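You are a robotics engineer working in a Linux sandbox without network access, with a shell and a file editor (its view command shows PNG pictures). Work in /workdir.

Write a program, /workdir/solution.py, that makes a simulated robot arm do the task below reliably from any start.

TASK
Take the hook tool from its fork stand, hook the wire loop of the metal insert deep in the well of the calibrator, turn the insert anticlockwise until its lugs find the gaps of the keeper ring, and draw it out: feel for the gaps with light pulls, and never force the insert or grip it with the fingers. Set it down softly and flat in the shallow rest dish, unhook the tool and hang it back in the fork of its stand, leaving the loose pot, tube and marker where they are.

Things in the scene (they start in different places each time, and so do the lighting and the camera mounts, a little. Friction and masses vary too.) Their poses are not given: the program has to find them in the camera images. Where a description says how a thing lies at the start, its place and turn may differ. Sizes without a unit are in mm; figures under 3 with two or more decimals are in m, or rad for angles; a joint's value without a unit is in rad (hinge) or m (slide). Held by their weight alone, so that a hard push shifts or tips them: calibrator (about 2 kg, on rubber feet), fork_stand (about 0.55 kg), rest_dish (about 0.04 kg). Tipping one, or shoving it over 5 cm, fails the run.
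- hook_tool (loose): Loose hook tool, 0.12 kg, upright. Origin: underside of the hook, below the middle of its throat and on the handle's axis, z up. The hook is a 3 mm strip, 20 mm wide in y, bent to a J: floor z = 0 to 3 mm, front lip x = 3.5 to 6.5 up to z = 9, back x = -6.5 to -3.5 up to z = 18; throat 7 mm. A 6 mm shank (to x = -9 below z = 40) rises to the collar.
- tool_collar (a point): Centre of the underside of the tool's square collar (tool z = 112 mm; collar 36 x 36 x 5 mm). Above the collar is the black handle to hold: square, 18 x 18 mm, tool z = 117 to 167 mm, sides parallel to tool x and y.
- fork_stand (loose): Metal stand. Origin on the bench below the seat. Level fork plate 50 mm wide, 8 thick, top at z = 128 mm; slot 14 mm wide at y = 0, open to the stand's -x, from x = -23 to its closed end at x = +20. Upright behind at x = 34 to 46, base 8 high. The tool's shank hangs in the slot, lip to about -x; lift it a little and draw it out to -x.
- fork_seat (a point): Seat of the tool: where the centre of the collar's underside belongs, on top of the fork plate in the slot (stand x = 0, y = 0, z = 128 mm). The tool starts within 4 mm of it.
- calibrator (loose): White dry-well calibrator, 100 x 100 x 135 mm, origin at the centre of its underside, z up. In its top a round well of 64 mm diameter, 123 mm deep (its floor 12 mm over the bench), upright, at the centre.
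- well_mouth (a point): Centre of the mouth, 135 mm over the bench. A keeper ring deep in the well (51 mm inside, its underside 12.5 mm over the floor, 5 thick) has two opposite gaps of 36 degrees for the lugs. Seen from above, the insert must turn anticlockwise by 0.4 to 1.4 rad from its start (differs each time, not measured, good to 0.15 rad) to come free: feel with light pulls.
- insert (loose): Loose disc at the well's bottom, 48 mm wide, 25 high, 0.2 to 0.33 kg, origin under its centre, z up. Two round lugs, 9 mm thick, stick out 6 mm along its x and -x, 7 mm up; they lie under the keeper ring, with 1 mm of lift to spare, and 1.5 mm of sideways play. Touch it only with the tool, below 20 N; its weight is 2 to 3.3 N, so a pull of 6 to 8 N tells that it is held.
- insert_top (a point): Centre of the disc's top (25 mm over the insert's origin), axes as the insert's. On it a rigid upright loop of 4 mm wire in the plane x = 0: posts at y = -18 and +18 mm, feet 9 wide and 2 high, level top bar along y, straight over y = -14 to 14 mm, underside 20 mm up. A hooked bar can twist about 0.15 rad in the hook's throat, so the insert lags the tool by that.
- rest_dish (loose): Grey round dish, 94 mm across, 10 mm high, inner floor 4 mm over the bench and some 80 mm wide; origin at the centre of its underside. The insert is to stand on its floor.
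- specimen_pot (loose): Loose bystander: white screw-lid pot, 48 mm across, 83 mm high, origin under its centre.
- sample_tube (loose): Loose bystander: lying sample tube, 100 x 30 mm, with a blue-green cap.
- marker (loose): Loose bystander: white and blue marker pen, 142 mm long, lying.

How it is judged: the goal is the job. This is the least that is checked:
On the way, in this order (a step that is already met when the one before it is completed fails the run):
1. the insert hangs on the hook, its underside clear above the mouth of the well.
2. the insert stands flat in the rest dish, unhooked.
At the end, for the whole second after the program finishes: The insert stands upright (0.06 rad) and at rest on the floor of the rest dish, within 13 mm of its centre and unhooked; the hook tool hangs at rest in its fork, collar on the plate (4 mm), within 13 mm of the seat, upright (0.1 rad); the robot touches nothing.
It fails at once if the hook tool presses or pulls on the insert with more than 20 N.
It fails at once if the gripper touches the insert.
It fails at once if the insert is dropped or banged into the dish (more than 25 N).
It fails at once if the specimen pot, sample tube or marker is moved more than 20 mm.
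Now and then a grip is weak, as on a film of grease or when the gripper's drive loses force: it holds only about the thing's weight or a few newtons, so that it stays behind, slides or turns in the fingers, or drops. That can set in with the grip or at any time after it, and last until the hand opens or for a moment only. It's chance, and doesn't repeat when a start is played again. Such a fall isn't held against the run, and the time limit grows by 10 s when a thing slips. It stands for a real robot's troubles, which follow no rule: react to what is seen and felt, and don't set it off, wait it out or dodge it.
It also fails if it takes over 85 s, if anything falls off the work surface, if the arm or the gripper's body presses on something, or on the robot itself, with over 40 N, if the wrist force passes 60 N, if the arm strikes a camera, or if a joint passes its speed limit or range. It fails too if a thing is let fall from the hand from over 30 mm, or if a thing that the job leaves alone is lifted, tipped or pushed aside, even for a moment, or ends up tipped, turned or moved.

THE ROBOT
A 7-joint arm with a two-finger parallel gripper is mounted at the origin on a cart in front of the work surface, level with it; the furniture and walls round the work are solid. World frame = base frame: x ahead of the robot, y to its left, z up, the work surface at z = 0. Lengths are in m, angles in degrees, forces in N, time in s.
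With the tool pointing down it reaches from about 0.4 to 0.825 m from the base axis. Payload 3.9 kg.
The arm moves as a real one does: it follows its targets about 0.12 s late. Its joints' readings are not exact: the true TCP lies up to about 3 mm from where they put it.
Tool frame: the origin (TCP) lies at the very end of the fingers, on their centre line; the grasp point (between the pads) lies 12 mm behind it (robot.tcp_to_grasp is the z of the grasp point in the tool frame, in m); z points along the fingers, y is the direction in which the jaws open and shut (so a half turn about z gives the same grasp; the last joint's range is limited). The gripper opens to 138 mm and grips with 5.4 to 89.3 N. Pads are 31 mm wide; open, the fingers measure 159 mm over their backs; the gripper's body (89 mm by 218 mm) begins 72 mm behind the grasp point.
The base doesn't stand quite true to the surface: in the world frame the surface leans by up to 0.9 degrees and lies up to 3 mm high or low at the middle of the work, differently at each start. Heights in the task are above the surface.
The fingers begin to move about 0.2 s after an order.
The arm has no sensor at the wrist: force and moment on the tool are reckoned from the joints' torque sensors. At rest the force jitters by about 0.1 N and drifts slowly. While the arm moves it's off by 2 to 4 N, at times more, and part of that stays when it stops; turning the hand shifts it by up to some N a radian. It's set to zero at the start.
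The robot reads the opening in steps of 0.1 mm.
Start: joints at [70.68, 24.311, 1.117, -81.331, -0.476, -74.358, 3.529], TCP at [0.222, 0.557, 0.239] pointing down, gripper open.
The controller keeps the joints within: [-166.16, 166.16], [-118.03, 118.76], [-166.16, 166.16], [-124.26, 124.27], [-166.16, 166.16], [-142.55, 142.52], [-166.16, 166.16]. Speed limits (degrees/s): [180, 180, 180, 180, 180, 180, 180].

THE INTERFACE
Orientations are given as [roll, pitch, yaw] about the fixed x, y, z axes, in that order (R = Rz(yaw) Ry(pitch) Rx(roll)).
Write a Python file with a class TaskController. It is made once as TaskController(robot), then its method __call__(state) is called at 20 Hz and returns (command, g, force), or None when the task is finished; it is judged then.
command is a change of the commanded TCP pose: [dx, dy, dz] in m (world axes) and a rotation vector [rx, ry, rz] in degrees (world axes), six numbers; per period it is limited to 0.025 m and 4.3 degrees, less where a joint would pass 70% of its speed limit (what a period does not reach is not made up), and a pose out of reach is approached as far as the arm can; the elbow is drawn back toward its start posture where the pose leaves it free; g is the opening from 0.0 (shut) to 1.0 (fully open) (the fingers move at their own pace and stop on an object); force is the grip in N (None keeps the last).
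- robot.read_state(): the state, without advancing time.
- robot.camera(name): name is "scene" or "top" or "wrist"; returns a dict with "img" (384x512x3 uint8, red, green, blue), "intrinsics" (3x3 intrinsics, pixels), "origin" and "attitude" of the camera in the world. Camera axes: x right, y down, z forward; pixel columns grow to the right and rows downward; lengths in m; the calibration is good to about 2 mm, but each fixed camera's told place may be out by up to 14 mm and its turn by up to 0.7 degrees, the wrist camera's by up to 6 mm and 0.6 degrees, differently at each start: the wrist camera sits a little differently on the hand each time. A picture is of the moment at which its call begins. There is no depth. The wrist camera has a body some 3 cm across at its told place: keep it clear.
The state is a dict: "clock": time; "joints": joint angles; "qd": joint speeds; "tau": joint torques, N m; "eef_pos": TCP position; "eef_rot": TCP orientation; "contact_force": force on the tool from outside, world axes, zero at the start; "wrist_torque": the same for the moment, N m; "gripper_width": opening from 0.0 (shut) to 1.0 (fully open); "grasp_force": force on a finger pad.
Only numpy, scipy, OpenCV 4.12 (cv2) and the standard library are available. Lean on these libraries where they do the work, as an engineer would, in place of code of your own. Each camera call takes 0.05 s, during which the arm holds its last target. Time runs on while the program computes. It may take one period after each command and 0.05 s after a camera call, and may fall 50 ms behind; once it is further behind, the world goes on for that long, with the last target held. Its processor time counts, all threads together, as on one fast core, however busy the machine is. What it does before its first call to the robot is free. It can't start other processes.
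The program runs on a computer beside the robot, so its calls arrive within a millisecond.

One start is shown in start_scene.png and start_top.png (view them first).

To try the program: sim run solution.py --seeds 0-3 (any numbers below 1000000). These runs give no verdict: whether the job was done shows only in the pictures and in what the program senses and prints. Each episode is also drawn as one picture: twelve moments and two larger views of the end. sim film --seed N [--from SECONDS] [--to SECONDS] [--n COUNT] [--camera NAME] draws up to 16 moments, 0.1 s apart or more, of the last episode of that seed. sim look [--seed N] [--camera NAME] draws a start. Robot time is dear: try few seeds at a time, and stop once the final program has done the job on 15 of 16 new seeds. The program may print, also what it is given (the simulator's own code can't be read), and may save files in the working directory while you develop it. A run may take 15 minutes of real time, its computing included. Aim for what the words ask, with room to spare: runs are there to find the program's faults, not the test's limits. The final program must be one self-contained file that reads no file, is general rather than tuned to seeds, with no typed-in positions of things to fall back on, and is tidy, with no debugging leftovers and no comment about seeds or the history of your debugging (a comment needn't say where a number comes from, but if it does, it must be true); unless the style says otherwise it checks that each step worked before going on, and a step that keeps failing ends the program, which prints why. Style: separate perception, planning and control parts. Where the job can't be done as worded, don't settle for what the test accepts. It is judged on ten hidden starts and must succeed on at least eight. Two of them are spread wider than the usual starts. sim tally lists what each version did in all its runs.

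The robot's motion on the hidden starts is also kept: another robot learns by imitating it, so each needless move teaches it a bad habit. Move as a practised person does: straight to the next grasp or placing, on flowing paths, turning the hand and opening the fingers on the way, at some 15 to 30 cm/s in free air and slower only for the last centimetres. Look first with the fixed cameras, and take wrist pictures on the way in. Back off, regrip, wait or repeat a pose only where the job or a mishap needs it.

View /workdir/start_scene.png

View /workdir/start_top.png

```bash
cd /workdir; ls -la; sim --help; sim run --help; sim look --help; sim film --help; nproc; python3 -V; python3 -c "import cv2,scipy,matplotlib"
```

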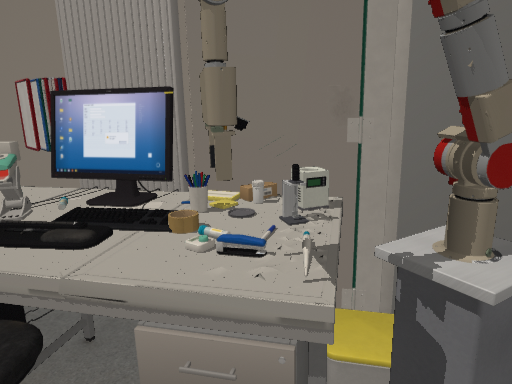

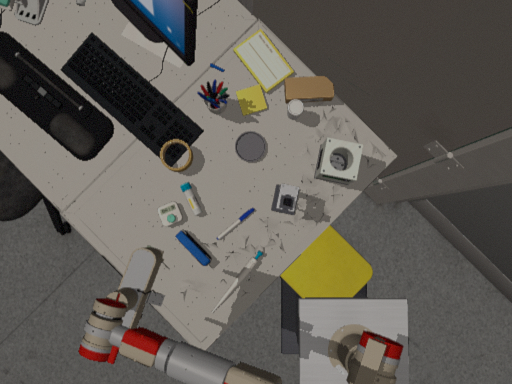

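```text
total 536
drwxr-xr-x  3 agent agent   4096 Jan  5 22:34 .
drwxr-xr-x 23 root  root    4096 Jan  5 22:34 ..
drwxr-xr-x  2 agent agent   4096 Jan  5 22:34 pics
-rw-r--r--  1 agent agent 226452 Jan  1  1970 start_scene.png
-rw-r--r--  1 agent agent 306869 Jan  1  1970 start_top.png
usage: sim [-h] {run,look,film,tally} ...

positional arguments:
  {run,look,film,tally}

options:
  -h, --help            show this help message and exit
usage: sim run [-h] [--seeds SEEDS] [--film] program

positional arguments:
  program

options:
  -h, --help     show this help message and exit
  --seeds SEEDS
  --film
usage: sim look [-h] [--seed SEED] [--camera CAMERA]

options:
  -h, --help       show this help message and exit
  --seed SEED
  --camera CAMERA
usage: sim film [-h] [--seed SEED] [--from START] [--to STOP] [--n N]
                [--camera CAMERA]

options:
  -h, --help       show this help message and exit
  --seed SEED
  --from START
  --to STOP
  --n N
  --camera CAMERA
4
Python 3.13.15
Traceback (most recent call last):
  File "<string>", line 1, in <module>
    import cv2,scipy,matplotlib
ModuleNotFoundError: No module named 'matplotlib'
```

```bash
cd /workdir; mkdir -p dev data; cat > dev/grab.py <<'E'
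import numpy as np, pickle, os, glob
class TaskController:
    def __init__(s, robot): s.r=robot
    def __call__(s, st):
        d={n:s.r.camera(n) for n in ("scene","top","wrist")}
        d['state']=st
        n=len(glob.glob('/workdir/data/start_*.pkl'))
        key='%.5f'%d['top']['origin'][0]
        pickle.dump(d,open('/workdir/data/start_%s.pkl'%key,'wb'))
        print(key)
        if n==0:
          print(st, s.r.tcp_to_grasp, dir(s.r))
        for k in ("scene","top","wrist"):
            print(k,{a:np.round(b,4).tolist() for a,b in d[k].items() if a!='img'})
        return None
E
time sim run dev/grab.py --seeds 0-3; ls data pics; time sim look --seed 1 --camera top; sim tally
```

```text
seed 0: ran (1.45 s)
  peaks (forces smoothed over 0.04 s; joint_speed as a share of its limit): {'wrist_N': 0.02, 'joint_speed': 0.0}
  printed:
    0.36894
    scene {'intrinsics': [[375.6392, 0.0, 255.5726], [0.0, 375.6392, 193.38], [0.0, 0.0, 1.0]], 'origin': [-0.4641, 0.8511, 0.3558], 'attitude': [-103.588, 2.1097, -122.7251]}
    top {'intrinsics': [[524.4541, 0.0, 251.4914], [0.0, 524.4541, 194.7382], [0.0, 0.0, 1.0]], 'origin': [0.3689, 0.3164, 1.5629], 'attitude': [-175.9967, 0.4301, -90.1724]}
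    wrist {'intrinsics': [[351.121, 0.0, 257.4633], [0.0, 351.121, 197.9766], [0.0, 0.0, 1.0]], 'origin': [0.2586, 0.6252, 0.4167], 'attitude': [165.6028, 0.4023, -21.0782]}
seed 1: ran (1.45 s)
  peaks (forces smoothed over 0.04 s; joint_speed as a share of its limit): {'wrist_N': 1.34, 'joint_speed': 0.01}
  printed:
    0.37767
    scene {'intrinsics': [[375.6392, 0.0, 255.5726], [0.0, 375.6392, 193.38], [0.0, 0.0, 1.0]], 'origin': [-0.4403, 0.8751, 0.354], 'attitude': [-103.8286, 0.0915, -120.8013]}
    top {'intrinsics': [[524.4541, 0.0, 251.4914], [0.0, 524.4541, 194.7382], [0.0, 0.0, 1.0]], 'origin': [0.3777, 0.3231, 1.5502], 'attitude': [-177.9248, -0.026, -91.0894]}
    wrist {'intrinsics': [[351.121, 0.0, 257.4633], [0.0, 351.121, 197.9766], [0.0, 0.0, 1.0]], 'origin': [0.2593, 0.6265, 0.4099], 'attitude': [164.9814, 0.4587, -21.3316]}
seed 2: ran (1.45 s)
  peaks (forces smoothed over 0.04 s; joint_speed as a share of its limit): {'wrist_N': 0.03, 'joint_speed': 0.0}
  printed:
    0.34752
    {'clock': 0.0, 'joints': array([ 70.70652985,  24.31398176,   1.49762298, -81.34677401,
            -0.28852205, -74.14245511,   3.65706826]), 'qd': array([ 0.01151071, -0.02935919,  0.0263016 ,  0.03408997,  0.01349987,
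            0.03071223,  0.00805617]), 'tau': array([-7.45737377e-01, -4.27952389e+01, -1.06206669e+00,  1.93648437e+01,
           -1.02460243e+00, -9.17599426e-02, -3.55190940e-03]), 'eef_pos': array([0.21771213, 0.56069935, 0.23802071]), 'eef_rot': array([-179.64887965,   -0.18275481,   68.49098637]), 'contact_force': array([0., 0., 0.]), 'wrist_torque': array([ 0.0015068 ,  0.00786106, -0.00428143]), 'grasp_force': 0.0, 'gripper_width': 0.9996293065852595} -0.0115 ['IKError', '__class__', '__delattr__', '__dict__', '__dir__', '__doc__', '__eq__', '__format__', '__ge__', '__getattribute__', '__getstate__', '__gt__', '__hash__', '__init__', '__init_subclass__', '__le__', '__lt__', '__module__', '__ne__', '__new__', '__reduce__', '__reduce_ex__', '__repr__', '__setattr__', '__sizeof__', '__str__', '__subclasshook__', '__weakref__', 'camera', 'read_state', 'tcp_to_grasp']
    scene {'intrinsics': [[375.6392, 0.0, 255.5726], [0.0, 375.6392, 193.38], [0.0, 0.0, 1.0]], 'origin': [-0.4724, 0.8566, 0.3517], 'attitude': [-103.8835, 0.7816, -121.4968]}
    top {'intrinsics': [[524.4541, 0.0, 251.4914], [0.0, 524.4541, 194.7382], [0.0, 0.0, 1.0]], 'origin': [0.3475, 0.2939, 1.5861], 'attitude': [-175.7503, 0.9996, -91.7551]}
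    wrist {'intrinsics': [[351.121, 0.0, 257.4633], [0.0, 351.121, 197.9766], [0.0, 0.0, 1.0]], 'origin': [0.2614, 0.624, 0.4167], 'attitude': [165.6014, 0.4058, -21.5364]}
seed 3: ran (1.45 s)
  peaks (forces smoothed over 0.04 s; joint_speed as a share of its limit): {'wrist_N': 0.21, 'joint_speed': 0.0}
  printed:
    0.34252
    scene {'intrinsics': [[375.6392, 0.0, 255.5726], [0.0, 375.6392, 193.38], [0.0, 0.0, 1.0]], 'origin': [-0.4645, 0.8722, 0.3402], 'attitude': [-102.1263, -0.8009, -120.4184]}
    top {'intrinsics': [[524.4541, 0.0, 251.4914], [0.0, 524.4541, 194.7382], [0.0, 0.0, 1.0]], 'origin': [0.3425, 0.3037, 1.5764], 'attitude': [-175.9741, 0.1495, -90.6983]}
    wrist {'intrinsics': [[351.121, 0.0, 257.4633], [0.0, 351.121, 197.9766], [0.0, 0.0, 1.0]], 'origin': [0.2647, 0.6226, 0.4167], 'attitude': [165.6029, 0.3743, -21.6713]}
4 run
data:
start_0.34252.pkl
start_0.34752.pkl
start_0.36894.pkl
start_0.37767.pkl

pics:
picture: /workdir/pics/look_1.png
version 1, dev/grab.py: 4 runs, on seeds 0-3; peak wrist force 1 N, highest fall 0 mm, largest shift of a thing to be left alone 0 mm
The program as it stands hasn't run.

real	0m4.693s
user	0m0.015s
sys	0m0.010s

real	0m0.725s
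user	0m0.015s
sys	0m0.007s
```

```bash
cd /workdir; cat > dev/m.py <<'E'
import pickle,glob,cv2,numpy as np
rows=[]
for f in ['0.36894','0.37767','0.34752','0.34252']:
    d=pickle.load(open(f'data/start_{f}.pkl','rb'))
    rows.append(np.hstack([d[k]['img'] for k in ('scene','top','wrist')]))
cv2.imwrite('pics/m.png',np.vstack(rows)[...,::-1])
E
python3 dev/m.py; python3 -c "
import cv2;print(cv2.imread('pics/look_1.png').shape)"
```

View /workdir/pics/m.png

```text
(384, 512, 3)
```

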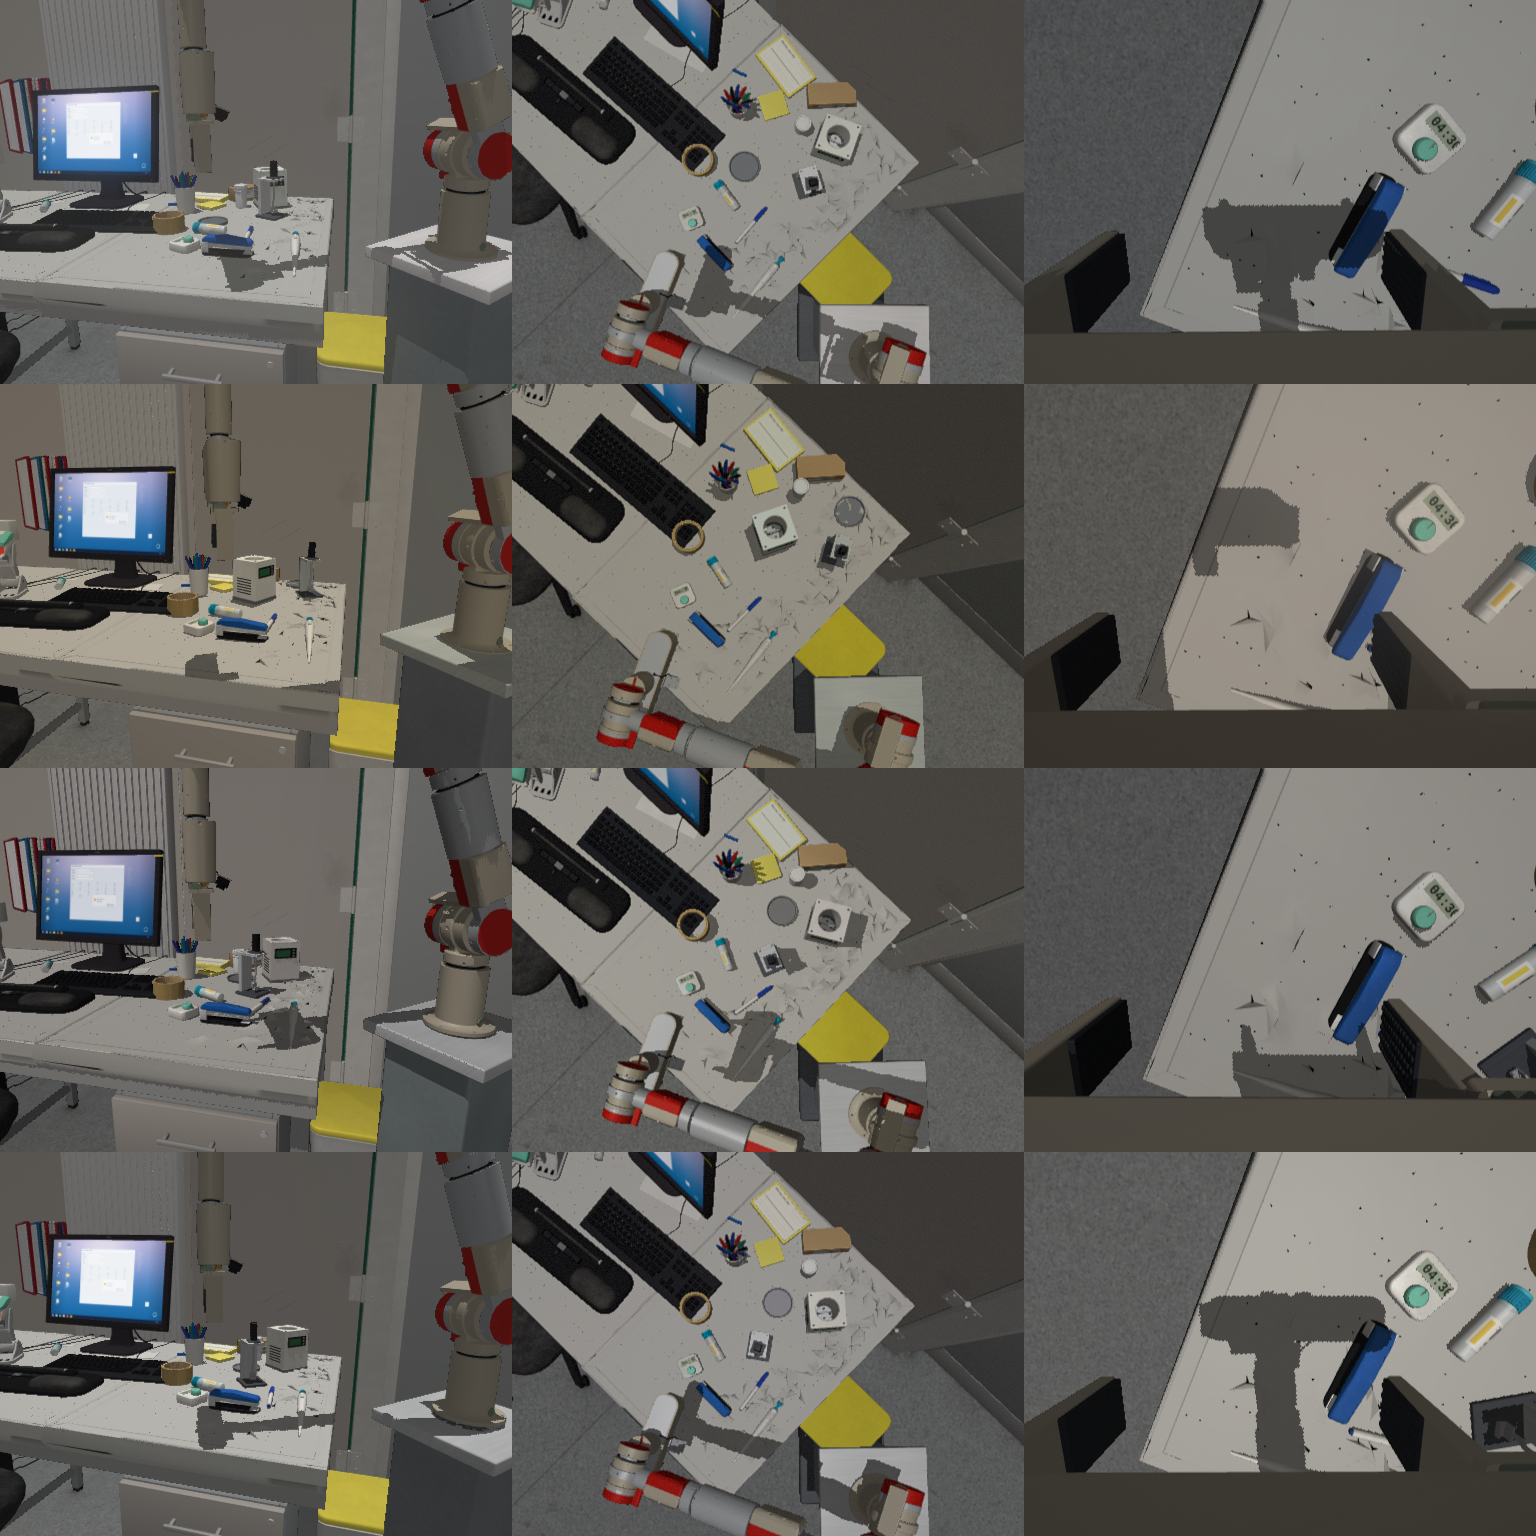

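```bash
cd /workdir; mkdir -p looks; for s in $(seq 0 59); do sim look --seed $s --camera top >/dev/null; mv pics/look_$s.png looks/top_$s.png; done
python3 -c "
import cv2,numpy as np
t=[cv2.resize(cv2.imread(f'looks/top_{s}.png')[70:260,200:410],None,fx=1.8,fy=1.8,interpolation=cv2.INTER_CUBIC) for s in range(20)]
cv2.imwrite('pics/m.png',np.vstack([np.hstack(t[i*5:i*5+5]) for i in range(4)]))"
```

View /workdir/pics/m.png

```text
mv: cannot stat 'pics/look_0.png': No such file or directory
[ WARN:0@0.009] global loadsave.cpp:275 findDecoder imread_('looks/top_0.png'): can't open/read file: check file path/integrity
Traceback (most recent call last):
  File "<string>", line 3, in <module>
    t=[cv2.resize(cv2.imread(f'looks/top_{s}.png')[70:260,200:410],None,fx=1.8,fy=1.8,interpolation=cv2.INTER_CUBIC) for s in range(20)]
                  ~~~~~~~~~~~~~~~~~~~~~~~~~~~~~~~~^^^^^^^^^^^^^^^^
TypeError: 'NoneType' object is not subscriptable
```

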